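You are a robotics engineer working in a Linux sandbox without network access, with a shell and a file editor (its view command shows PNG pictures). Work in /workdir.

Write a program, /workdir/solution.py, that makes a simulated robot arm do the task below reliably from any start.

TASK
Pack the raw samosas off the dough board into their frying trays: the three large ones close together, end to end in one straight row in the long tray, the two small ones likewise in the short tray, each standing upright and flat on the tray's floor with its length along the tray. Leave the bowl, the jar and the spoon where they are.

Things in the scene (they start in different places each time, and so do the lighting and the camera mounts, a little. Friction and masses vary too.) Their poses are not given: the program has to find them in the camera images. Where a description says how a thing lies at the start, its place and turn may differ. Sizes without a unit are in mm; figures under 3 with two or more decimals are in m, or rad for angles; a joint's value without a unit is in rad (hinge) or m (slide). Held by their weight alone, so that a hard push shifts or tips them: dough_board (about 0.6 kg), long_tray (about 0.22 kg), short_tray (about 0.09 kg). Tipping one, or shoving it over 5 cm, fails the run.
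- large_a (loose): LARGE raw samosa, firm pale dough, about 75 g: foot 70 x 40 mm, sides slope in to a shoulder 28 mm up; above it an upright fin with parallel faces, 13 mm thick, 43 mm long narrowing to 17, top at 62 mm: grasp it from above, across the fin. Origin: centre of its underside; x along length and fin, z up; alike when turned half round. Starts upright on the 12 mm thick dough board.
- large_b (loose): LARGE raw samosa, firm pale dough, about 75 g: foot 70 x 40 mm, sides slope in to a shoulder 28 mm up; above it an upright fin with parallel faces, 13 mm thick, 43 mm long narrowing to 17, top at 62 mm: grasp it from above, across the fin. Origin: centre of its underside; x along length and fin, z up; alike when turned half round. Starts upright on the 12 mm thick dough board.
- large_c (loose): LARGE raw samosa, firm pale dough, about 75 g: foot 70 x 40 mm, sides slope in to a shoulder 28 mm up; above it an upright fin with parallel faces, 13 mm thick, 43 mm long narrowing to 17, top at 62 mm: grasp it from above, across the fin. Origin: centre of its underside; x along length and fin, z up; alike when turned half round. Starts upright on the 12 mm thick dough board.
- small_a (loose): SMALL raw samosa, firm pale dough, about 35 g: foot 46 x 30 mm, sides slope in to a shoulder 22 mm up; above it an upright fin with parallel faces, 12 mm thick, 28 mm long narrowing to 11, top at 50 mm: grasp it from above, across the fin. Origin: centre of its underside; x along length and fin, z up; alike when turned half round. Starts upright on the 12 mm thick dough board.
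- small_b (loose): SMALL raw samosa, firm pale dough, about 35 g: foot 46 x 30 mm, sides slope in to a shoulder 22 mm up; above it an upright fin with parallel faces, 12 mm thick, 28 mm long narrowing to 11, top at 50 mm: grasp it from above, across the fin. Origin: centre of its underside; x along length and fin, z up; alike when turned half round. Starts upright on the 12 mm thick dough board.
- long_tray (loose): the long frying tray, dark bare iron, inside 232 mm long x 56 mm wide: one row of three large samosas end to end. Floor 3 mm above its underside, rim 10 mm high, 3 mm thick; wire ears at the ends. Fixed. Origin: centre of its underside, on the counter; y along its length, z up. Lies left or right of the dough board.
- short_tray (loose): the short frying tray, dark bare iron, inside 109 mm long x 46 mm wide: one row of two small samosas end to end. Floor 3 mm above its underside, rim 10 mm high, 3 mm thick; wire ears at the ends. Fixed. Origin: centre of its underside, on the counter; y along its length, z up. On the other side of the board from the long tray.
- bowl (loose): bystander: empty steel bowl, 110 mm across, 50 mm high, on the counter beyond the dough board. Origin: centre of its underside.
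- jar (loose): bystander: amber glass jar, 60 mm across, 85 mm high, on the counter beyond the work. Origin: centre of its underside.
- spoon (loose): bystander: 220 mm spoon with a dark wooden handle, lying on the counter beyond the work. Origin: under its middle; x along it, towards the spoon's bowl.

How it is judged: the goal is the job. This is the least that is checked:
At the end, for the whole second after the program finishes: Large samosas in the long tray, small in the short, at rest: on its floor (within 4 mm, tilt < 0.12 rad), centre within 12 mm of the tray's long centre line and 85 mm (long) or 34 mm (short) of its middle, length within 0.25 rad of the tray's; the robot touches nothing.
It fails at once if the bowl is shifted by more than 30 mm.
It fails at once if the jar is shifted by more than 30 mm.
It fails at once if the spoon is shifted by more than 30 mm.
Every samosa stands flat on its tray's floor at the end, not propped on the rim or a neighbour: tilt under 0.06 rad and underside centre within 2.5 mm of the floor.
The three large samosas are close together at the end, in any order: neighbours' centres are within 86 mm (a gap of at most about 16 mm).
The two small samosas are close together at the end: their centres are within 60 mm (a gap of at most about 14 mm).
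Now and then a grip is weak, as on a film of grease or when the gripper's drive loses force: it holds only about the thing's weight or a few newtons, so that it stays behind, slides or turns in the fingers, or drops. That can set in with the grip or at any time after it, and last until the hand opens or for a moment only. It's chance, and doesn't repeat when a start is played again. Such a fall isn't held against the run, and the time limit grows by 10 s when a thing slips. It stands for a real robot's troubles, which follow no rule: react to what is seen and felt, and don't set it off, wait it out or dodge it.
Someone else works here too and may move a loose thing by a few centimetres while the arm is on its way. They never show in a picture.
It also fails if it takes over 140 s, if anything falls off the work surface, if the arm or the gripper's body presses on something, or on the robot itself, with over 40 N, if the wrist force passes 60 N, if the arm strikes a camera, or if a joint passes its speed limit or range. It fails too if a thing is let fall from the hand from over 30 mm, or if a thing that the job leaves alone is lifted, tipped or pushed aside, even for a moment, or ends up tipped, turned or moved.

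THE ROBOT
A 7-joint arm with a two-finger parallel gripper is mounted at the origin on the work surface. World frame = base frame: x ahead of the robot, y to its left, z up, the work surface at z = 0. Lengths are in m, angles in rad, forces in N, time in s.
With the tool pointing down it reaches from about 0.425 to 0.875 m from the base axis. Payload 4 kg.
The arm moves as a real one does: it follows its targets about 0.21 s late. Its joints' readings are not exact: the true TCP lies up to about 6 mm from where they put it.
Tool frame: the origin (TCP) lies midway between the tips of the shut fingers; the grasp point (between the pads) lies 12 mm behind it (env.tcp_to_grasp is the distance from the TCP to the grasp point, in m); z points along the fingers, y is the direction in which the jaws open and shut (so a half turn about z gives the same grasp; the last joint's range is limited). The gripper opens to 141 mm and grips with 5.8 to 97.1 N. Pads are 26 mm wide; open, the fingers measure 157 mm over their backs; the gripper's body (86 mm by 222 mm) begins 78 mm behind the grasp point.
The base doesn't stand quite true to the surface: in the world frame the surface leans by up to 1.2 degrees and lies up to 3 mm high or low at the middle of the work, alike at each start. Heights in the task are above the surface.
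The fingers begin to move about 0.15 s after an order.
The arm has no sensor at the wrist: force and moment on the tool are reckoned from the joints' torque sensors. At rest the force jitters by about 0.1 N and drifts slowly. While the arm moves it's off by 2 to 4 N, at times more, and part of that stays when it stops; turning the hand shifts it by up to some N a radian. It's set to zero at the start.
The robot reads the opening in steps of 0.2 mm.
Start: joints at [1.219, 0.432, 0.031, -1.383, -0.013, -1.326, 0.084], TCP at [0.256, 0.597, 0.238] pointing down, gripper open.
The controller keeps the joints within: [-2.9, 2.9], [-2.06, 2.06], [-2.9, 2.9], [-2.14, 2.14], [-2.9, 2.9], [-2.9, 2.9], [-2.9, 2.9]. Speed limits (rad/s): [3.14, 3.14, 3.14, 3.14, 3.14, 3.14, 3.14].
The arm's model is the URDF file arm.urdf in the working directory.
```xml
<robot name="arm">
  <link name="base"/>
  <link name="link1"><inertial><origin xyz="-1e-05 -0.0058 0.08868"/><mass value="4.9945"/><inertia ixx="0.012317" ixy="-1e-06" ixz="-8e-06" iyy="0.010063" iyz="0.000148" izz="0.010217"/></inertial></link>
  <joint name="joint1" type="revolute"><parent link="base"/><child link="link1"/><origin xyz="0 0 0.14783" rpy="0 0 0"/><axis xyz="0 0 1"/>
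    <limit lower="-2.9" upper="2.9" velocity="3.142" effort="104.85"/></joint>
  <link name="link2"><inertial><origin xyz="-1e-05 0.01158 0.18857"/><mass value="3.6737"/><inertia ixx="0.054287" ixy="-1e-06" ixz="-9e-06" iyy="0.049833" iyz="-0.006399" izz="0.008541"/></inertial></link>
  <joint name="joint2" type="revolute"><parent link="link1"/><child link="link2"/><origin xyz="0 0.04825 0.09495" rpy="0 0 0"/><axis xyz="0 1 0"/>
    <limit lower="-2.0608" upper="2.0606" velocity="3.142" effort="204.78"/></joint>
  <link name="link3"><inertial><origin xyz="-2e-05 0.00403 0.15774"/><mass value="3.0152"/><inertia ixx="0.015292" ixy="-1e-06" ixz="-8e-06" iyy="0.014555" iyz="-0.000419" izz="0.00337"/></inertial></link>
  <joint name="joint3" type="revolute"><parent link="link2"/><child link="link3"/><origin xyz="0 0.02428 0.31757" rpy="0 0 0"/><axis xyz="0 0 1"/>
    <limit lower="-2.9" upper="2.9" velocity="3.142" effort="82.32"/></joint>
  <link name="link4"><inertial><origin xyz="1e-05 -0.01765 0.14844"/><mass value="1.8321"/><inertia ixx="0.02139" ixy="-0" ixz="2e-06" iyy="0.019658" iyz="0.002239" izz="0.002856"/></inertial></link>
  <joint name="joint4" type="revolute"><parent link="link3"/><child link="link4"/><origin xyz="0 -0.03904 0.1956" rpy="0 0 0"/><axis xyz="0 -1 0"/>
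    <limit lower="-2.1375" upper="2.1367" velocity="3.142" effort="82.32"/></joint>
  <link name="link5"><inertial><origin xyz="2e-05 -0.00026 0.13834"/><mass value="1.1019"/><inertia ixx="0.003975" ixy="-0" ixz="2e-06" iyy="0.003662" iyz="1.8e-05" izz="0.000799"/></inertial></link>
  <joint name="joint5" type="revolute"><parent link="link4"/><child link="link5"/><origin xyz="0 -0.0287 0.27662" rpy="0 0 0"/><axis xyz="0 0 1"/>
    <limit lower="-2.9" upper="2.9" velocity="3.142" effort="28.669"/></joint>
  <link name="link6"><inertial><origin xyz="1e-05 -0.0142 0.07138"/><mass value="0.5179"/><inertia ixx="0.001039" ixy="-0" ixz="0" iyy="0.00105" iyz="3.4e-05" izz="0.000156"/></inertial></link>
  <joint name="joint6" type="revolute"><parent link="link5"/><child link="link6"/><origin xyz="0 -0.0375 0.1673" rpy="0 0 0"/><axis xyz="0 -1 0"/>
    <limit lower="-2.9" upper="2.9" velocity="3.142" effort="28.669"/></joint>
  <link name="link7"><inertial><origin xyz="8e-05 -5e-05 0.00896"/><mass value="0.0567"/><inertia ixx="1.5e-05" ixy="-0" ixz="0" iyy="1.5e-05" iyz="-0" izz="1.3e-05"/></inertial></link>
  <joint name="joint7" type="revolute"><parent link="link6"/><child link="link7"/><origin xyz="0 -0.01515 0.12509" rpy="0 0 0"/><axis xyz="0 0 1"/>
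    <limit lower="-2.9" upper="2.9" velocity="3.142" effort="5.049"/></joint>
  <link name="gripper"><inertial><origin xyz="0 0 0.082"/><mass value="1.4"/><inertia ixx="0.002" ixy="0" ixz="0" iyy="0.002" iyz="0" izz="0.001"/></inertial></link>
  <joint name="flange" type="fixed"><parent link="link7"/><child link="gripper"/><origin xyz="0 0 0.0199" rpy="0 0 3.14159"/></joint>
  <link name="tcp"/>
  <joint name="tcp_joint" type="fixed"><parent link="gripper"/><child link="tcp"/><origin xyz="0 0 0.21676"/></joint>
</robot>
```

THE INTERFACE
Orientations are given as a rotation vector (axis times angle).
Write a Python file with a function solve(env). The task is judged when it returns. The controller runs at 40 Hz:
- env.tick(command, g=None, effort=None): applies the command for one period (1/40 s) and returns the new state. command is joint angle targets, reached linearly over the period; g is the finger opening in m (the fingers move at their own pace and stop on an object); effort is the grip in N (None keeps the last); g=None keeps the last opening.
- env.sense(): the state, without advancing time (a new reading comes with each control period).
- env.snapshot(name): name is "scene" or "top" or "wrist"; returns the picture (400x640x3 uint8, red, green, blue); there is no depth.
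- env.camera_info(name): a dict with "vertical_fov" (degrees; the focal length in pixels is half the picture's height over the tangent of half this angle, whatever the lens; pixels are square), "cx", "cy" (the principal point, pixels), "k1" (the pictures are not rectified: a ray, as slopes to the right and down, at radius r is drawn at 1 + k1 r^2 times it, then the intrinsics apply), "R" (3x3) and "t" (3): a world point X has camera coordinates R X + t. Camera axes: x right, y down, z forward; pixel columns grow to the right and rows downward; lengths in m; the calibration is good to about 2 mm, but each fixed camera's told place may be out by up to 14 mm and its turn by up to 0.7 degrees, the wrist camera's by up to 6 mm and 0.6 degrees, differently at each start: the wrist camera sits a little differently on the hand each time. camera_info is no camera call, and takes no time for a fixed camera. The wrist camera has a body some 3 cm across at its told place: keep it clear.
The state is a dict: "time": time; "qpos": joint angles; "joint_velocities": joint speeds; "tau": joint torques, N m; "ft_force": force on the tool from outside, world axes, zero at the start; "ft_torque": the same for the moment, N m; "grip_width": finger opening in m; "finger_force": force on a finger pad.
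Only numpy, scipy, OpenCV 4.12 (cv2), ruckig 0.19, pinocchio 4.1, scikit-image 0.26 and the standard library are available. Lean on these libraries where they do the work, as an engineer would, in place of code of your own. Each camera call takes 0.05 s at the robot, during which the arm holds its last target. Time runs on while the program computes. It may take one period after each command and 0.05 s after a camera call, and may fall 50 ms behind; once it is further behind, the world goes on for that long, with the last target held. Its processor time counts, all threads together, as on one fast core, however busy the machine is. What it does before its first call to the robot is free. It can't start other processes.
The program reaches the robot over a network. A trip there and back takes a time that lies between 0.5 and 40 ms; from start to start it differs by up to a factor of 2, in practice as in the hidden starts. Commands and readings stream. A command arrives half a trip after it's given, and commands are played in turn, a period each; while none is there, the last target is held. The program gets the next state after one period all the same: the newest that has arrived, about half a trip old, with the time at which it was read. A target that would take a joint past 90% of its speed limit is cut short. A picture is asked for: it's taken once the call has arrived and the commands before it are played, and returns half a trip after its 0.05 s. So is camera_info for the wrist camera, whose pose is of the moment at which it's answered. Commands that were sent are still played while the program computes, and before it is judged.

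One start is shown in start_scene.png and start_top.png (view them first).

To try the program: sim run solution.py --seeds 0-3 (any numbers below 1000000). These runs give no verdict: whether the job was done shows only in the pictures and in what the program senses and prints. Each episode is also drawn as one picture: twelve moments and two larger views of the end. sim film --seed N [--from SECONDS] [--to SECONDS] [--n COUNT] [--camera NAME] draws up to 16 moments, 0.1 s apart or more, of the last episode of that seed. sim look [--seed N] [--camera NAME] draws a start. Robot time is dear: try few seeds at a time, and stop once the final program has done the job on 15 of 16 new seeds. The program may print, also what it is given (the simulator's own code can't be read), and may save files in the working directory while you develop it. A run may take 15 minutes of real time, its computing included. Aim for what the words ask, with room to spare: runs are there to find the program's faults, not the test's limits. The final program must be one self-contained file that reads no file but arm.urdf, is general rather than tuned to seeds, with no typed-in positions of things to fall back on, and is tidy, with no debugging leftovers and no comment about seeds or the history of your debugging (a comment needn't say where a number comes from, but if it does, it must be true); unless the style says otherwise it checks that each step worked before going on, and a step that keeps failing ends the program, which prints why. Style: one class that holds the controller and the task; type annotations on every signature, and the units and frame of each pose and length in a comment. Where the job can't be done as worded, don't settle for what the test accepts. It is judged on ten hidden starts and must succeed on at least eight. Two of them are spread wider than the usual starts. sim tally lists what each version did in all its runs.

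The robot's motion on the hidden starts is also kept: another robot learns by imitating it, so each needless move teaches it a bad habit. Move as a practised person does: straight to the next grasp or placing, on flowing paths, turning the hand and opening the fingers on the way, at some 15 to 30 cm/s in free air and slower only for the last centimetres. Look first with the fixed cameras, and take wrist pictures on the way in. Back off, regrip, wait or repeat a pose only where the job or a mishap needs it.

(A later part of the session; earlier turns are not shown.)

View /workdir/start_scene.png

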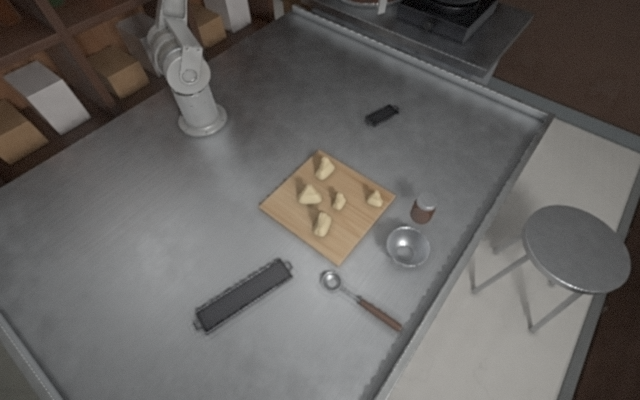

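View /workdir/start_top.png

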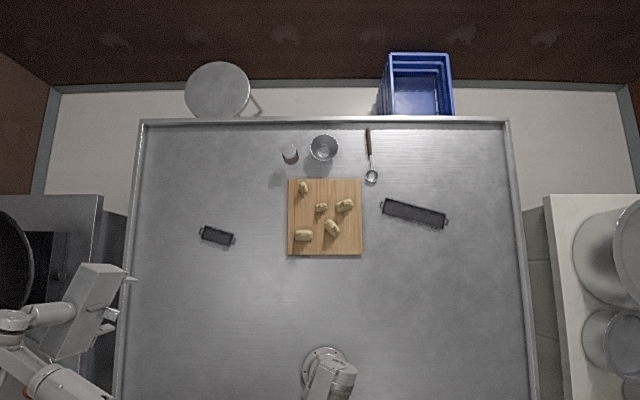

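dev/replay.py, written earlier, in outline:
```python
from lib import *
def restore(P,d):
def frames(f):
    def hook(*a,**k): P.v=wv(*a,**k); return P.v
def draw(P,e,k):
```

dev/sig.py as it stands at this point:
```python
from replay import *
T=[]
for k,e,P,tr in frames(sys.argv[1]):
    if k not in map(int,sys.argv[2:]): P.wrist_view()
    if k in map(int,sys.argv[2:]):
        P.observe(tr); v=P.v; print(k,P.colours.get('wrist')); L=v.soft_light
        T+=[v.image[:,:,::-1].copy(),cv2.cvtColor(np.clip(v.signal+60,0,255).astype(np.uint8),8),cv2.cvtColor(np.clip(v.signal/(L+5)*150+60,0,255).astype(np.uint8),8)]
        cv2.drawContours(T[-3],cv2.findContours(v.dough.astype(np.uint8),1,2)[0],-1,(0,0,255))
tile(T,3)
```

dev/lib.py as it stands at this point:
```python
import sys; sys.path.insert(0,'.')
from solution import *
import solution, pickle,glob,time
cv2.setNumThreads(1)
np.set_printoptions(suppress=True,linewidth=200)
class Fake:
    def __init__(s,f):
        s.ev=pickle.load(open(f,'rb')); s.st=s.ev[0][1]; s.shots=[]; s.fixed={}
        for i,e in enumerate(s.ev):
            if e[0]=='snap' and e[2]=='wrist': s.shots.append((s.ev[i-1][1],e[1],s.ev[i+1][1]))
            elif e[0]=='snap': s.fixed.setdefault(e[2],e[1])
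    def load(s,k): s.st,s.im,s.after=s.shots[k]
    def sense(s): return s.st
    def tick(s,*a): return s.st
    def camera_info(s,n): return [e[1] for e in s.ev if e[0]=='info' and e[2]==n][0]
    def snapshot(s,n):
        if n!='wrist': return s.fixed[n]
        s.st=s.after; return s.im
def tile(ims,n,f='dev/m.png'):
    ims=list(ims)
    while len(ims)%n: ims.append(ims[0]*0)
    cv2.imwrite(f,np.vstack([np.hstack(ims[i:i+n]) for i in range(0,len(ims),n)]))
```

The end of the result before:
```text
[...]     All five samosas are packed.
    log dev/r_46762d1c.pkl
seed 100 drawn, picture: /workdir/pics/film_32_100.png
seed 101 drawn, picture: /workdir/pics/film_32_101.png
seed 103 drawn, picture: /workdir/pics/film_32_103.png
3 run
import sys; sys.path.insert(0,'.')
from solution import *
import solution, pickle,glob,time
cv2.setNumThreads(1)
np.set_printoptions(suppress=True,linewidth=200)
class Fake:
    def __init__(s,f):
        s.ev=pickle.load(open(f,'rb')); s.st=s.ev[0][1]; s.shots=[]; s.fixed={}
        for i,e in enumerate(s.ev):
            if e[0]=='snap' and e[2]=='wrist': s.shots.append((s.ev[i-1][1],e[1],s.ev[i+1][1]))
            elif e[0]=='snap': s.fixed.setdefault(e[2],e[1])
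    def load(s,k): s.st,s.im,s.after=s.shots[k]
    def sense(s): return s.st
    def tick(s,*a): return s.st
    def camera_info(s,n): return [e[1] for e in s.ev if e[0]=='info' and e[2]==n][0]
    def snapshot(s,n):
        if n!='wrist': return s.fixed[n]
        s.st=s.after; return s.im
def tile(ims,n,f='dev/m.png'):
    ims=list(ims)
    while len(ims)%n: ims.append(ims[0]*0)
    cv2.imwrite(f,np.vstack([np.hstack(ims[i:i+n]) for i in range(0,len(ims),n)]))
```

```bash
cd /workdir && cat > dev/sig.py <<'E'
from replay import *
T=[]
for a in sys.argv[1:]:
    f,ks=a.split(':'); ks=[int(k) for k in ks.split(',')]
    for k,e,P,tr in frames(glob.glob(f'dev/r_{f}*')[0]):
        if k>max(ks): break
        P.observe(tr)
        if k in ks:
            v=P.v; c=lambda x:cv2.cvtColor(np.clip(x,0,255).astype(np.uint8),8)[:350,120:520]
            print(f,k,P.colours['wrist'])
            T+=[draw(P,e,k),c(64+128*v.signal/(v.soft_light+5)),c(500*v.yellow/(v.soft_light+5)-60),c(v.dough*255)]
tile(T,4)
E
python3 dev/sig.py 4676:2,10 8d90:15,21
```

View /workdir/dev/m.png

```text
4676 2 namespace(steel=0.024818308651447296, wood=0.07633968070149422, dough=0.13633968070149421, support=12346)
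4676 10 namespace(steel=0.024818308651447296, wood=0.07633968070149422, dough=0.13633968070149421, support=12346)
8d90 15 namespace(steel=-0.027855919674038887, wood=0.05442953296005726, dough=0.11442953296005726, support=13316)
8d90 21 namespace(steel=-0.028102219104766846, wood=0.054960579797625544, dough=0.11496057979762554, support=14935)
```

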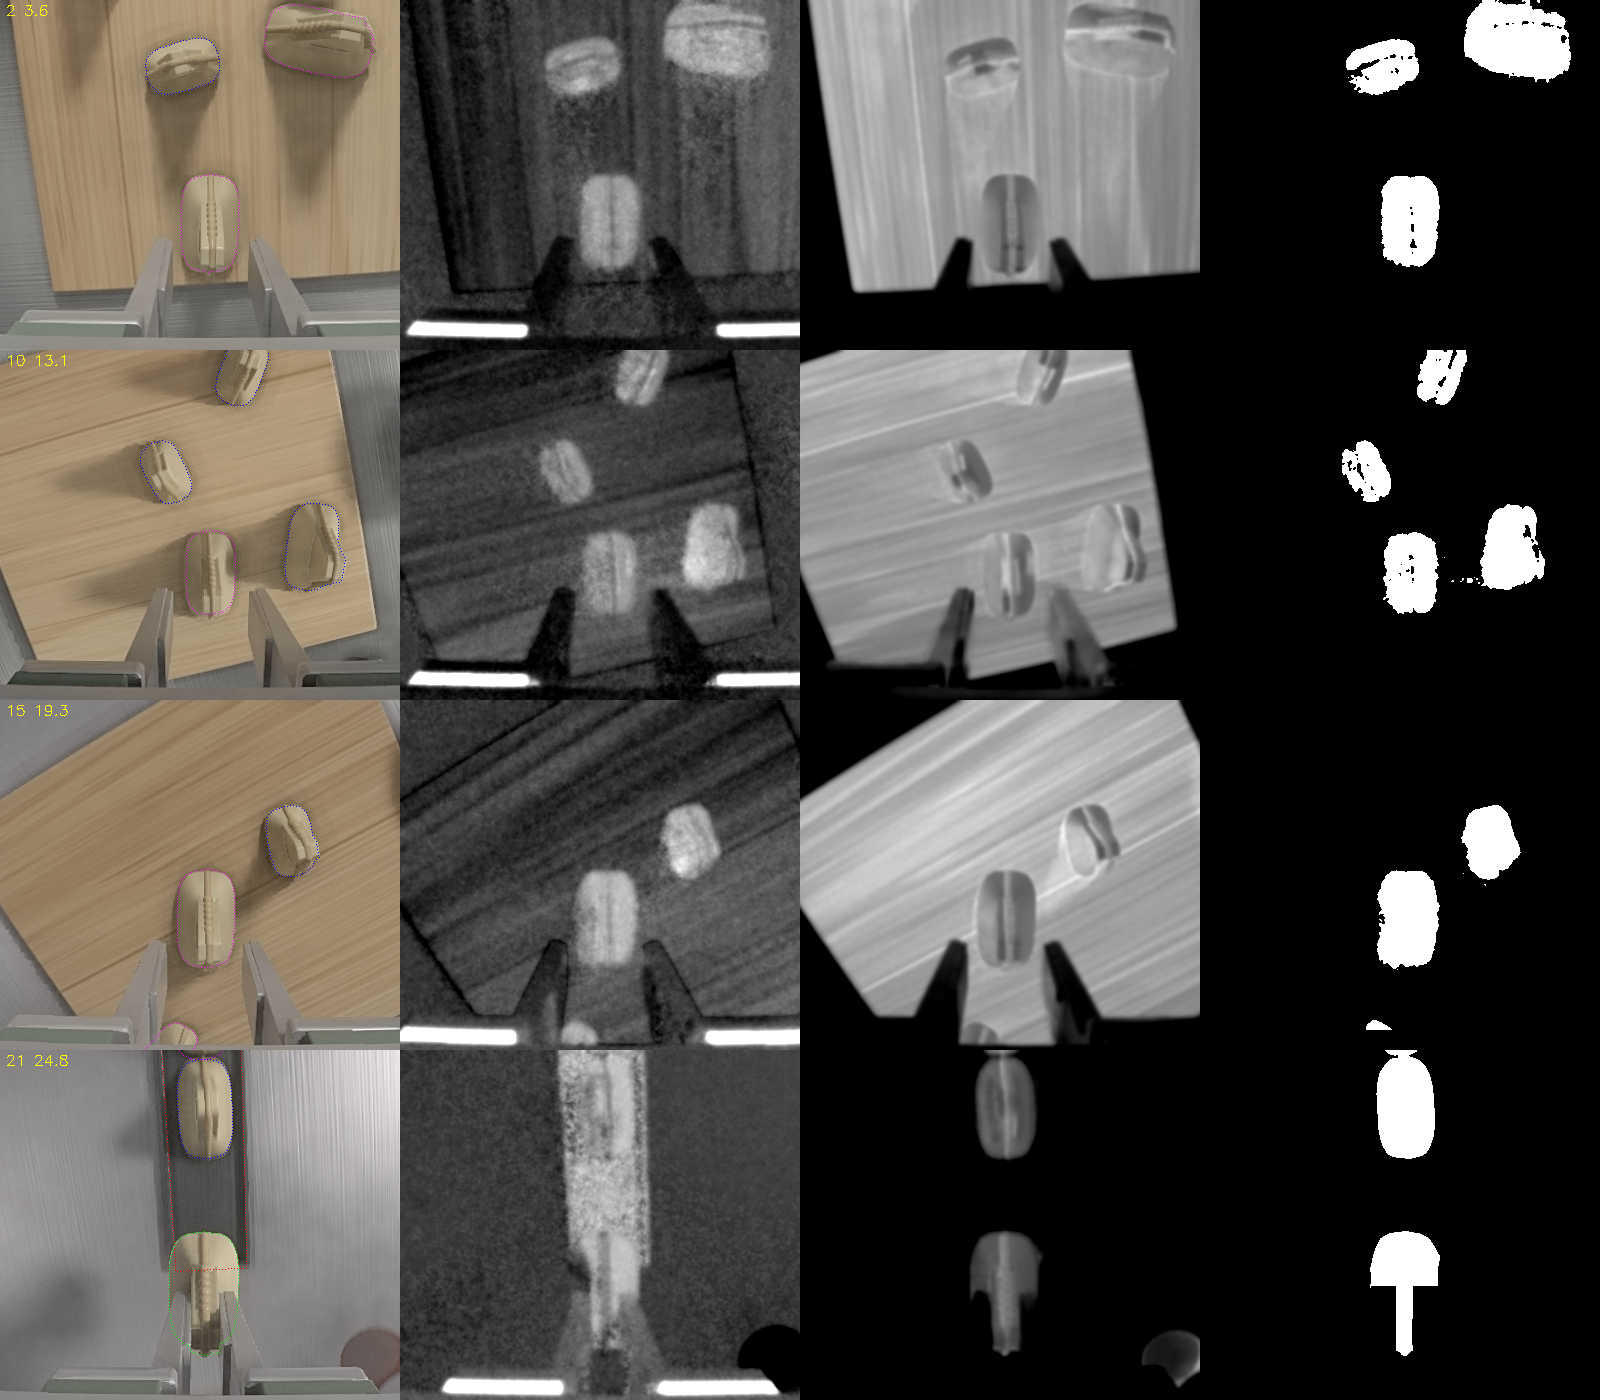

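```bash
cd /workdir && cat > dev/mk.py <<'E'
from replay import *
D=[]
for f in sorted(glob.glob('dev/r_*.pkl')):
    try:
        n=0
        for k,e,P,tr in frames(f):
            pre=[(s.kind.name,s.pose.copy(),s.seated,s.rough) for s in P.samosas]
            trp=tr and (tr.kind.name,tr.pose.copy(),tr.rough)
            P.observe(tr); v=P.v
            D.append(dict(f=f[6:10],k=k,image=v.image,pose=v.pose,centre=v.centre,focal=v.focal,k1=v.k1,hidden=v.hidden,col=P.colours['wrist'],pre=pre,post=[(s.kind.name,s.pose.copy(),s.seated,s.in_sight) for s in P.samosas],tray=trp,trpost=tr and (tr.in_sight,tr.pose.copy()),held=bool(P.held)));n+=1
        print(f,n)
    except Exception as x: print(f,'ERR',repr(x))
pickle.dump(D,open('/tmp/D.pkl','wb'))
E
python3 dev/mk.py
cat > dev/e1.py <<'E'
from lib import *
D=pickle.load(open('/tmp/D.pkl','rb')); K=dict(large=LARGE,small=SMALL)
def view(d):
    v=Record(**{k:d[k] for k in('image','pose','centre','focal','k1','hidden')}); split_colours(v); mark_dough(v,d['col']); return v
if __name__=='__main__':
  T=[]
  for f,k,xy in [('4676',2,(449,17)),('4676',10,(565,-59)),('8d90',15,(526,-4)),('8d90',21,(608,375))]:
    d=[d for d in D if d['f']==f and d['k']==k][0]; v=view(d)
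    s=min(d['pre'],key=lambda s:np.linalg.norm(s[1][:2,3]*1e3-xy))
    r=fit_samosa(v,K[s[0]],s[1],STANDING,v.hidden); print(f,k,r.agree,r.seen,(r.pose[:3,3]*1e3).round(1),(s[1][:3,3]*1e3).round(1))
    pt,n,_=outline(v,K[s[0]].parts,v.hidden,r.pose); px=project(v,transform(r.pose,pt)); o,st=find_edges(v.signal,px,n,3)
    print(o.round(1),st.round())
    c=px.mean(0).astype(int); 
    for im in (v.image[:,:,::-1],cv2.cvtColor(np.clip(100+1.5*v.signal,0,255).astype(np.uint8),8)):
        im=cv2.resize(cv2.getRectSubPix(im,(100,130),(float(c[0]),float(c[1]))),None,fx=4,fy=4,interpolation=cv2.INTER_CUBIC)
        for p,a,b,nn in zip(px,o,st,n):
            q=((p-c+[50,65])*4).astype(int); cv2.circle(im,tuple(q),1,(255,0,0),-1); cv2.circle(im,tuple((q+4*a*nn).astype(int)),1,(0,255,0) if b>8 else (0,0,255),-1)
        T.append(im)
  tile(T,4)
E
python3 dev/e1.py
```

View /workdir/dev/m.png

```text
dev/r_144479a4.pkl 36
dev/r_15acb3e1.pkl 28
dev/r_2e97e816.pkl 32
dev/r_33845a0b.pkl 30
dev/r_46762d1c.pkl 62
dev/r_61340889.pkl 35
dev/r_899a905b.pkl 36
dev/r_8d90302a.pkl 50
dev/r_8ebf55e7.pkl 40
dev/r_96375f89.pkl 35
dev/r_98f1d8f4.pkl 42
dev/r_c0e23b5c.pkl 32
dev/r_d18e5880.pkl 53
dev/r_f35a5fa2.pkl 34
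4676 2 0.7126436781609196 0.9886363636363636 [448.8  17.6   9.7] [448.9  17.2  10.3]
[-2.3  2.2 -0.5  0.2  1.   1.4  1.5  1.5 -2.  -2.4 -1.4  0.5  1.9 -0.9 -0.2  1.2  0.7 -0.2 -0.   1.6  0.5 -1.3 -4.  -1.6 -3.  -0.1 -0.4 -1.3  1.2  0.8 -1.  -4.  -2.4  1.8  2.1  0.9  1.2 -0.6  1.3
  2.7  2.  -0.   0.3  1.7  1.2  1.3 -1.5  2.   0.1  0.3 -0.6  0.  -1.5 -0.   0.4 -0.5 -1.9 -0.5 -1.4 -1.2  0.   0.9  1.3  0.5  1.   0.4 -0.2  0.5 -0.2 -0.1 -0.  -0.5 -0.5 -1.1 -1.  -0.3  0.1  1.
  1.3  1.1  0.3  0.  -0.2 -0.9  0.2 -0.4 -1.7 -2.8] [26. 21. 20. 15. 24. 17. 14. 19. 20. 18. 17. 18. 15. 16. 23. 21. 22. 21. 23. 20. 16. 20. 28. 26. 26. 24. 20. 13. 16. 18. 18. 24. 21. 12. 17. 13. 13. 15. 15. 23. 18. 23. 18. 16. 28. 21. 17. 19. 21.
 21. 19. 17. 13. 16. 22. 19. 19. 15. 20. 32. 25. 25. 31. 27. 25. 36. 32. 34. 35. 37. 37. 31. 24. 22. 26. 36. 39. 28. 32. 36. 33. 37. 26. 23. 26. 22. 16. 25.]
4676 10 0.6578947368421053 1.0 [565.  -61.7   2.2] [566.3 -60.5   3.5]
[ 0.8  1.1 -2.  -2.   0.2  0.5  1.   0.8  1.   0.8 -1.4  0.1 -2.3 -0.9 -3.  -3.4 -0.1  2.1 -1.  -1.3 -1.2 -1.3 -0.1 -4.   0.   0.4  2.  -1.6  2.1  1.7  0.9  0.1 -1.2  1.8  1.5 -1.8 -0.2 -2.2  0.5
  1.9 -1.2 -1.  -1.2 -0.9  1.9 -2.   2.4  0.2  1.4  0.4 -2.  -0.6 -0.7 -2.  -0.7 -0.1  0.8  1.1  1.1 -0.1  0.9 -1.  -0.2 -1.  -1.6 -3.5 -2.6  2.5 -0.5 -1.6 -1.1  0.1  0.8  0.3 -0.1 -0.4] [16. 21. 24. 23. 20. 21. 19. 19. 29. 25. 16. 15. 12. 13. 23. 17. 11.  9.  9. 11. 15. 11. 16.  8.  6. 11. 13. 13. 14. 17. 14. 11. 14. 16. 14. 15. 19.  9. 12. 12. 12. 15. 20. 15. 13. 12. 15. 17. 18.
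 16. 15. 15. 20. 21. 25. 24. 28. 30. 23. 23. 20. 20. 23. 20. 14. 19. 14. 12. 24. 26. 22. 18. 21. 23. 27. 17.]
8d90 15 0.7045454545454546 1.0 [525.2  -4.4   7.9] [525.7  -3.3   9.8]
[-0.4 -1.3  0.4  0.  -0.9  0.9 -0.6 -0.1  0.8  1.   0.9  0.2 -0.4  0.5  0.8  0.6  0.7  1.1  1.9 -2.2 -0.3  0.7  0.9 -3.   1.5 -3.  -4.  -1.3 -0.5 -4.  -4.  -0.1  1.9  1.   0.2 -0.5  0.7 -2.   3.
  1.8  2.1  0.3  1.5 -0.1  2.1 -0.1 -0.4 -1.9 -1.3  1.1  1.9  1.9 -0.4 -2.9 -2.9 -2.4 -1.4  3.2  1.7 -2.6 -1.1 -1.1  0.9  0.4 -0.4 -0.2  0.8  1.4  0.3 -0.9 -0.4 -0.2 -0.4 -0.   0.1  0.3 -0.8  0.7
  1.8  1.  -0.1 -0.3 -0.1 -0.3 -0.3 -0.9 -0.1 -0.2] [43. 33. 29. 31. 33. 32. 34. 32. 32. 31. 32. 31. 31. 32. 33. 32. 32. 28. 27. 22. 19. 20. 20. 24. 15. 16. 17. 17. 11. 13. 19. 10. 16. 15. 16. 15. 14.  9. 19. 18. 13. 13. 13. 20. 16. 17. 16. 10. 19.
 20. 10.  7. 13. 13. 19. 16. 15. 20. 14. 19. 19. 25. 28. 27. 32. 37. 41. 46. 41. 39. 39. 38. 23. 32. 47. 43. 38. 41. 41. 42. 47. 46. 41. 46. 47. 37. 43. 44.]
8d90 21 0.9887640449438202 1.0 [607.2 379.7   4.7] [606.  374.6   3.6]
[ 0.2  0.2 -0.  -0.1 -0.3  0.3 -0.7 -0.8  0.9 -2.   1.1 -3.  -2.  -1.1 -2.5 -3.5  0.2 -2.1 -1.8 -3.1 -0.9 -1.6 -0.2  1.1 -0.2 -0.5  0.2 -0.3 -0.3 -1.2 -0.9 -3.7 -1.2 -0.4 -1.  -0.7 -1.  -0.7 -2.3
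  1.6  1.4  0.7 -0.9  0.6  0.7 -0.5  0.  -0.2 -2.2 -0.8 -0.7  1.8 -0.6 -0.2  0.8 -0.5 -0.3  0.8 -1.5 -0.3  1.3  1.9 -0.6  0.6  1.2 -0.2  0.8 -0.3 -0.1 -0.1 -0.3 -0.6 -0.4 -0.6 -0.1 -0.2 -0.2 -0.2
 -0.6 -0.3 -0.1 -0.3 -0.   0.2 -0.1 -0.4  0.4  0.4 -0.1] [60. 56. 51. 51. 46. 45. 40. 29. 31. 19. 17. 20. 18. 12.  5. 11.  2. 15. 15. 12. 14.  8. 11. 10. 14. 14.  9. 12. 10. 12. 19. 19. 20. 11. 15. 14. 14. 11. 11. 13. 13.  7. 17.  8. 14. 10.  7. 14. 22.
  7. 13. 10. 10. 19. 19. 25. 32. 23. 19. 24. 24. 23. 22. 23. 36. 36. 37. 40. 49. 48. 48. 56. 54. 52. 56. 58. 61. 60. 59. 59. 56. 55. 62. 57. 59. 54. 58. 58. 59.]
```

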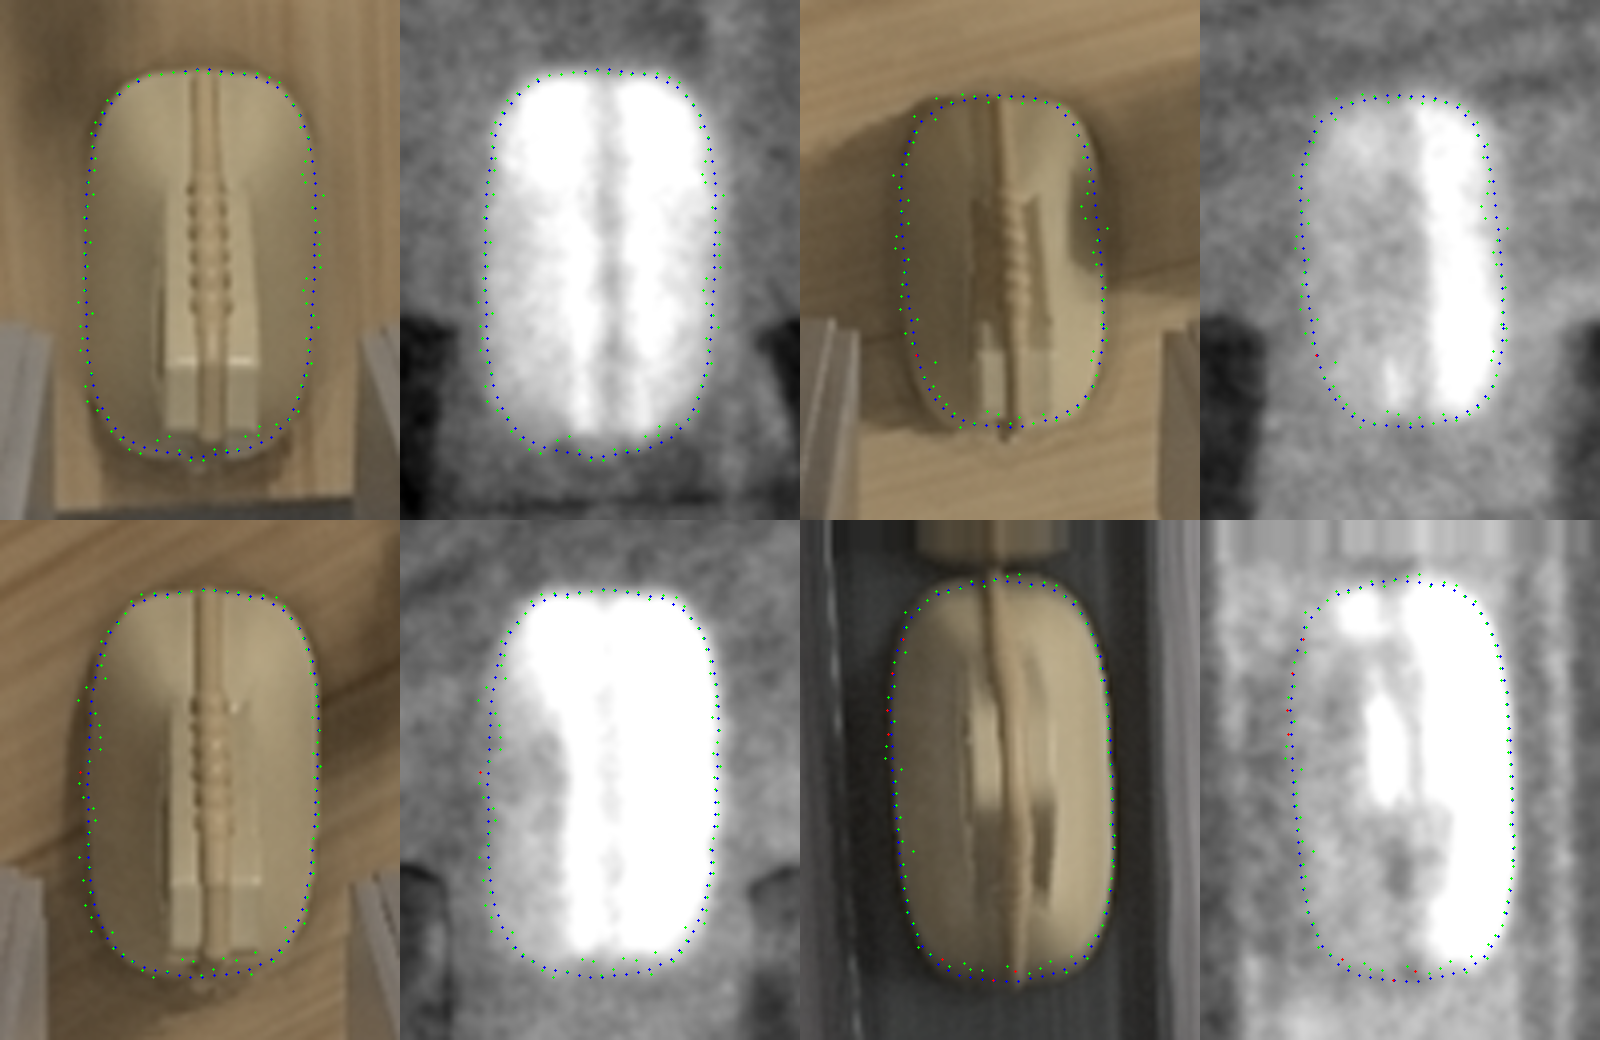

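```bash
cd /workdir && cat > dev/e2.py <<'E'
from e1 import *
from collections import defaultdict
def mk(norm,sig,con):
    def prep(v):
        s=v.signal
        if norm: s=100*s/(v.soft_light+norm)
        v.edge=cv2.GaussianBlur(s,(0,0),sig) if sig else s
    def f(v,kind,guess):
        def measure(pixels,normals,reach):
            on=lookup(v.warm,pixels+(reach+3)*normals,0); o,s=find_edges(v.yellow,pixels,normals,reach)
            o2,s2=find_edges(v.edge,pixels,normals,reach)
            return tuple(np.where(on,(o2,s2*8/con),(o,3*s)))
        return fit(v,partial(outline,v,kind.parts,v.hidden),measure,guess,STANDING,(10,6,3,3),8.0)
    return prep,f
V={'base':mk(0,0,8),'b1.5':mk(0,1.5,5),'n0':mk(10,0,8),'n1.2':mk(10,1.2,5),'n1.7':mk(10,1.7,5),'n1.7c4':mk(10,1.7,4),'n2.2':mk(10,2.2,4)}
R=defaultdict(lambda:defaultdict(list)); rng=np.random.default_rng(0)
for d in D:
    if d['held']: continue
    v=None; jobs=[]
    for n,p,seated,ins in d['post']:
        if seated or abs(p[1,3])>.15: continue
        v=v or view(d)
        if outline(v,K[n].parts,v.hidden,p)[2]>.8: jobs.append((n,p,make_pose(p[:3,3]+np.r_[rng.normal(0,.002,2),0],yaw_of(p)+rng.normal(0,.03))))
    for name,(prep,f) in V.items():
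        if jobs: prep(v)
        for n,p,g in jobs:
            r=f(v,K[n],g); w=f(v,K['small' if n=='large' else 'large'],g); t=f(v,K[n],g@make_pose([.012,.006,0],.9))
            bad=t.agree if abs(wrap(yaw_of(t.pose)-yaw_of(p),np.pi))>.2 else 0
            R[name][d['f']].append((r.agree,w.agree,bad,r.pose[2,3],*(p[:2,3]//.03),*r.pose[:2,3],yaw_of(r.pose)))
for name in V:
    print(name)
    print('  p5 ',' '.join(f"{f}:{np.percentile(np.array(a)[:,0],5):.2f}" for f,a in R[name].items()))
    A=np.vstack(list(R[name].values())); print('  n',len(A),'true<.75',(A[:,0]<.75).mean().round(3),'<.9',(A[:,0]<.9).mean().round(3),'wrong kind p95,max',np.percentile(A[:,1],[95,99,100]).round(2),'bad pose',np.percentile(A[:,2],[95,99,100]).round(2),'z',(A[:,3].mean()*1e3).round(1),'zsd',np.mean([np.array(a)[:,3].std() for a in R[name].values()]).round(4))
E
python3 dev/e2.py
```

```text
base
  p5  1444:0.87 15ac:0.72 2e97:0.86 3384:0.90 4676:0.65 6134:0.80 899a:0.79 8d90:0.69 8ebf:0.86 9637:0.90 98f1:0.84 c0e2:0.81 d18e:0.85 f35a:0.84
  n 450 true<.75 0.104 <.9 0.518 wrong kind p95,max [0.52 0.59 0.66] bad pose [0.37 0.43 0.56] z 9.9 zsd 0.0015
b1.5
  p5  1444:0.85 15ac:0.73 2e97:0.86 3384:0.93 4676:0.71 6134:0.77 899a:0.84 8d90:0.71 8ebf:0.88 9637:0.89 98f1:0.85 c0e2:0.84 d18e:0.90 f35a:0.86
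  n 450 true<.75 0.042 <.9 0.344 wrong kind p95,max [0.55 0.62 0.73] bad pose [0.37 0.53 0.8 ] z 9.7 zsd 0.0016
n0
  p5  1444:0.84 15ac:0.73 2e97:0.83 3384:0.90 4676:0.55 6134:0.80 899a:0.73 8d90:0.59 8ebf:0.80 9637:0.85 98f1:0.83 c0e2:0.78 d18e:0.82 f35a:0.79
  n 450 true<.75 0.242 <.9 0.669 wrong kind p95,max [0.51 0.57 0.62] bad pose [0.36 0.46 0.77] z 12.8 zsd 0.0017
n1.2
  p5  1444:0.84 15ac:0.74 2e97:0.89 3384:0.92 4676:0.59 6134:0.84 899a:0.74 8d90:0.59 8ebf:0.83 9637:0.88 98f1:0.87 c0e2:0.85 d18e:0.86 f35a:0.81
  n 450 true<.75 0.156 <.9 0.54 wrong kind p95,max [0.53 0.59 0.66] bad pose [0.37 0.5  0.63] z 12.6 zsd 0.0016
n1.7
  p5  1444:0.89 15ac:0.75 2e97:0.88 3384:0.92 4676:0.59 6134:0.85 899a:0.78 8d90:0.63 8ebf:0.87 9637:0.91 98f1:0.88 c0e2:0.83 d18e:0.86 f35a:0.85
  n 450 true<.75 0.116 <.9 0.447 wrong kind p95,max [0.52 0.61 0.76] bad pose [0.35 0.54 0.71] z 12.3 zsd 0.0016
n1.7c4
  p5  1444:0.89 15ac:0.74 2e97:0.88 3384:0.92 4676:0.60 6134:0.85 899a:0.78 8d90:0.64 8ebf:0.87 9637:0.91 98f1:0.88 c0e2:0.83 d18e:0.86 f35a:0.85
  n 450 true<.75 0.113 <.9 0.442 wrong kind p95,max [0.54 0.6  0.74] bad pose [0.38 0.55 0.84] z 12.3 zsd 0.0016
n2.2
  p5  1444:0.88 15ac:0.76 2e97:0.88 3384:0.92 4676:0.63 6134:0.84 899a:0.81 8d90:0.65 8ebf:0.87 9637:0.89 98f1:0.89 c0e2:0.82 d18e:0.88 f35a:0.84
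  n 450 true<.75 0.089 <.9 0.413 wrong kind p95,max [0.52 0.62 0.76] bad pose [0.41 0.64 0.84] z 12.0 zsd 0.0017
```

```bash
cd /workdir && python3 - <<'E'
s=open('dev/e2.py').read()
s=s.replace("def mk(norm,sig,con):","import inspect\nsrc=inspect.getsource(fit)\ndef mk(norm,sig,con,tol=1.6,re=(10,6,3,3),lum=0):\n    G=dict(vars(solution)); exec(src.replace('< 1.6','< %s'%tol),G); fit=G['fit']")
s=s.replace("STANDING,(10,6,3,3)","STANDING,re")
s=s.replace("            return tuple(","""            if lum:
                steps=np.arange(-reach-2,reach+3); grid=(pixels[:,None]+steps[:,None]*normals[:,None]).astype(np.float32)
                a,b=(cv2.remap(x,grid,None,1,borderMode=1) for x in (v.edge,v.light))
                fall=a[:,:-2]-a[:,2:]; fall=fall*(1+lum*np.tanh(abs(b[:,:-2]-b[:,2:])/10))
                best=1+np.argmax(fall[:,1:-1]*np.exp(-.3*(steps[2:-2]/reach)**2),axis=1)
                be,pk,af=(fall[np.arange(len(best)),best+k] for k in (-1,0,1))
                o2,s2=steps[best+1]+np.clip((af-be)/np.maximum(4*pk-2*(be+af),1e-6),-1,1),pk
            return tuple(""")
import re
s=re.sub(r"V=\{.*","V={'t2.2':mk(0,1.5,6,2.2),'t2.2r4':mk(0,1.5,6,2.2,(10,6,3,4)),'t2.6r5':mk(0,1.5,6,2.6,(10,6,4,5)),'s1t2.4':mk(0,1.0,7,2.4,(10,6,3,4)),'lum.5':mk(0,1.5,7,1.6,lum=.5),'lum1':mk(0,1.5,8,1.6,lum=1),'lum.5t2.2':mk(0,1.5,7,2.2,(10,6,3,4),lum=.5)}",s)
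open('dev/e3.py','w').write(s)
E
python3 dev/e3.py
```

```text
t2.2
  p5  1444:0.92 15ac:0.74 2e97:0.93 3384:0.94 4676:0.80 6134:0.85 899a:0.92 8d90:0.83 8ebf:0.92 9637:0.93 98f1:0.92 c0e2:0.91 d18e:0.93 f35a:0.92
  n 450 true<.75 0.009 <.9 0.118 wrong kind p95,max [0.62 0.7  0.81] bad pose [0.44 0.55 0.76] z 9.7 zsd 0.0016
t2.2r4
  p5  1444:0.89 15ac:0.74 2e97:0.87 3384:0.92 4676:0.79 6134:0.83 899a:0.88 8d90:0.79 8ebf:0.91 9637:0.90 98f1:0.88 c0e2:0.89 d18e:0.93 f35a:0.89
  n 450 true<.75 0.016 <.9 0.176 wrong kind p95,max [0.6  0.68 0.81] bad pose [0.41 0.56 0.73] z 9.6 zsd 0.0017
t2.6r5
  p5  1444:0.90 15ac:0.77 2e97:0.83 3384:0.91 4676:0.80 6134:0.84 899a:0.85 8d90:0.81 8ebf:0.92 9637:0.92 98f1:0.89 c0e2:0.84 d18e:0.91 f35a:0.86
  n 450 true<.75 0.007 <.9 0.162 wrong kind p95,max [0.63 0.74 0.81] bad pose [0.44 0.59 0.85] z 9.4 zsd 0.0019
s1t2.4
  p5  1444:0.91 15ac:0.76 2e97:0.87 3384:0.93 4676:0.77 6134:0.86 899a:0.86 8d90:0.80 8ebf:0.92 9637:0.90 98f1:0.91 c0e2:0.88 d18e:0.92 f35a:0.90
  n 450 true<.75 0.016 <.9 0.173 wrong kind p95,max [0.61 0.68 0.71] bad pose [0.43 0.54 0.82] z 9.7 zsd 0.0017
lum.5
  p5  1444:0.88 15ac:0.74 2e97:0.87 3384:0.95 4676:0.78 6134:0.83 899a:0.86 8d90:0.78 8ebf:0.89 9637:0.89 98f1:0.91 c0e2:0.87 d18e:0.88 f35a:0.90
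  n 450 true<.75 0.013 <.9 0.227 wrong kind p95,max [0.53 0.62 0.68] bad pose [0.35 0.49 0.75] z 10.4 zsd 0.0015
lum1
  p5  1444:0.88 15ac:0.72 2e97:0.84 3384:0.95 4676:0.80 6134:0.84 899a:0.86 8d90:0.80 8ebf:0.88 9637:0.87 98f1:0.89 c0e2:0.89 d18e:0.86 f35a:0.89
  n 450 true<.75 0.013 <.9 0.253 wrong kind p95,max [0.52 0.63 0.67] bad pose [0.37 0.53 0.8 ] z 10.5 zsd 0.0014
lum.5t2.2
  p5  1444:0.90 15ac:0.76 2e97:0.86 3384:0.92 4676:0.81 6134:0.86 899a:0.88 8d90:0.82 8ebf:0.92 9637:0.91 98f1:0.91 c0e2:0.91 d18e:0.92 f35a:0.90
  n 450 true<.75 0.009 <.9 0.144 wrong kind p95,max [0.6  0.68 0.76] bad pose [0.43 0.54 0.75] z 10.3 zsd 0.0016
```

```bash
cd /workdir && time sim look --seed 200 --camera top; ls pics | tail -5; ls dev; cat > dev/e4.py <<'E'
from e1 import *
from collections import defaultdict
R=defaultdict(list)
for d in D:
    if d['held']: continue
    v=None
    for n,p,seated,ins in d['post']:
        if seated or abs(p[1,3])>.15 or not ins: continue
        v=v or view(d); m=silhouette(v,K[n].parts,p); i=(cv2.erode(m,np.ones((7,7),np.uint8))&(1-v.hidden))>0; o=((grow(m,14)-grow(m,5))&v.warm)>0
        if o.sum()>100 and i.sum()>100: R[d['f']].append([np.median((c/v.soft_light)[k]) for c in(v.green,v.yellow) for k in(i,o)]+[np.median(v.light[i]),np.median(v.light[o])])
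for f,a in R.items(): a=np.mean(a,0); print(f,a.round(3),(a[0]-a[1]).round(3))
E
python3 dev/e4.py
```

```text
picture: /workdir/pics/look_14.png
look_6.png
look_7.png
look_8.png
look_9.png
part_0_8.png
VERB
a.png
base.py
col.py
e1.py
e2.py
e3.py
hand.py
kin.py
lib.py
m.png
m2.png
mk.py
o.txt
old
p1.pkl
p2_15acb3e1.pkl
p2_2e97e816.pkl
p2_8ebf55e7.pkl
p2_f35a5fa2.pkl
path.py
plot.py
px.py
r_144479a4.pkl
r_15acb3e1.pkl
r_2e97e816.pkl
r_33845a0b.pkl
r_46762d1c.pkl
r_61340889.pkl
r_899a905b.pkl
r_8d90302a.pkl
r_8ebf55e7.pkl
r_96375f89.pkl
r_98f1d8f4.pkl
r_c0e23b5c.pkl
r_d18e5880.pkl
r_f35a5fa2.pkl
rec.py
replay.py
shape.py
show.py
sig.py
slip.py
st_916_21708727.pkl
st_916_21708727.png
st_917_21708674.pkl
st_917_21708674.png
stat.py
t1.py
t2.py
t3.py
t4.py
tj.py
tl.py
top.py
trace.py
tset.pk
tset.py
tz.py
v1.py
v2.py
v3.py
v4.py
vis.py
z.py
z2.py
z3.py
z4.py
1444 [  0.091  -0.011   0.381   0.463 116.113 113.86 ] 0.103
15ac [  0.074  -0.002   0.382   0.429 106.652 119.761] 0.076
2e97 [  0.08   -0.006   0.412   0.462 106.272 110.605] 0.086
3384 [  0.094  -0.001   0.42    0.444  92.421 117.632] 0.094
4676 [  0.119   0.078   0.423   0.453 107.722 122.43 ] 0.041
6134 [  0.082   0.025   0.397   0.469 110.96  115.943] 0.056
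899a [  0.093   0.019   0.404   0.505 106.637 114.915] 0.074
8d90 [  0.109   0.061   0.413   0.501 111.185 104.892] 0.048
8ebf [  0.101   0.04    0.39    0.441 116.549 116.909] 0.061
9637 [  0.09   -0.03    0.388   0.467 107.538 110.812] 0.12
98f1 [  0.087   0.022   0.407   0.462 106.427 119.453] 0.066
c0e2 [  0.105   0.034   0.433   0.494 103.438 115.583] 0.071
d18e [  0.114   0.046   0.391   0.443 102.797 109.928] 0.068
f35a [  0.11    0.034   0.396   0.473 110.667 113.604] 0.076

real	0m1.739s
user	0m0.025s
sys	0m0.004s
```

```bash
cd /workdir && mkdir -p /tmp/L && for s in $(seq 200 247); do p=$(sim look --seed $s --camera top | awk '{print $2}'); mv $p /tmp/L/$s.png; done; cat > dev/e5.py <<'E'
from lib import *
e=Fake('dev/r_46762d1c.pkl'); T=[]
for f in sorted(glob.glob('/tmp/L/*.png')):
    im=cv2.imread(f)[:,:,::-1]
    if im.shape[:2]!=(400,640): print(im.shape); im=cv2.resize(im,(640,400),interpolation=cv2.INTER_AREA)
    e.fixed['top']=np.ascontiguousarray(im); P=SamosaPacker(e)
    try: P.survey()
    except RuntimeError as x: print(f,x)
    v=P.fixed_view('top'); c=P.colours['top']; lumps=spot_samosas(v)
    g=[np.median(cv2.getRectSubPix(v.green/v.soft_light,(3,3),tuple(project(v,p[:3,3]+[0,0,.02]).tolist()))) for p in lumps[:5]]
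    print(f[-7:-4],len(lumps),round(c.wood,3),round(np.median(g)-c.wood,3),end=' | ')
    o=cv2.resize(im[:,:,::-1],None,fx=1.25,fy=1.25)
    for s in P.samosas+P.trays:
        L=s.kind.length/2 if any(s is x for x in P.samosas) else s.kind.inside[0]/2
        a,b=(1.25*project(v,transform(s.pose,np.array([[-L,0,.015],[L,0,.015]])))).astype(int); cv2.line(o,a,b,(0,0,255) if s.kind is LARGE else (255,0,0),1)
    x,y=(1.25*project(v,np.r_[P.board,0])).astype(int); o=o[y-70:y+70,x-200:x+200].copy(); cv2.putText(o,f[-7:-4],(3,12),0,.45,(0,255,255)); T.append(o)
tile(T,4)
E
python3 dev/e5.py
```

View /workdir/dev/m.png

```text
200 5 0.06 0.038 | 201 5 0.01 0.069 | 202 6 0.071 0.036 | 203 6 0.061 0.044 | 204 5 0.033 0.047 | 205 5 0.0 0.081 | 206 5 0.051 0.043 | 207 5 0.086 0.029 | /tmp/L/208.png the top camera does not show the tray for the small samosas
208 5 0.071 0.036 | 209 5 -0.012 0.092 | 210 5 0.011 0.076 | 211 5 0.069 0.023 | 212 5 -0.002 0.073 | 213 5 0.022 0.061 | 214 5 0.018 0.071 | 215 5 0.032 0.07 | 216 5 0.04 0.047 | 217 5 -0.012 0.086 | 218 5 0.02 0.057 | 219 7 0.049 0.029 | 220 5 0.033 0.053 | 221 5 0.076 0.022 | 222 6 0.019 0.049 | 223 5 0.03 0.064 | 224 5 0.043 0.049 | 225 5 0.007 0.084 | 226 5 0.028 0.071 | 227 5 0.003 0.081 | 228 5 0.041 0.043 | 229 6 0.037 0.051 | 230 5 -0.005 0.09 | 231 5 0.031 0.046 | 232 6 0.078 0.042 | 233 5 0.038 0.062 | 234 5 0.015 0.075 | 235 5 -0.012 0.083 | 236 6 0.026 0.058 | 237 4 0.073 0.02 | 238 5 0.002 0.091 | 239 5 0.069 0.048 | 240 5 0.008 0.082 | 241 5 0.005 0.074 | 242 5 -0.014 0.094 | 243 5 0.028 0.068 | 244 5 0.028 0.055 | 245 5 -0.011 0.078 | 246 5 0.021 0.066 | 247 5 0.02 0.08 |
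```

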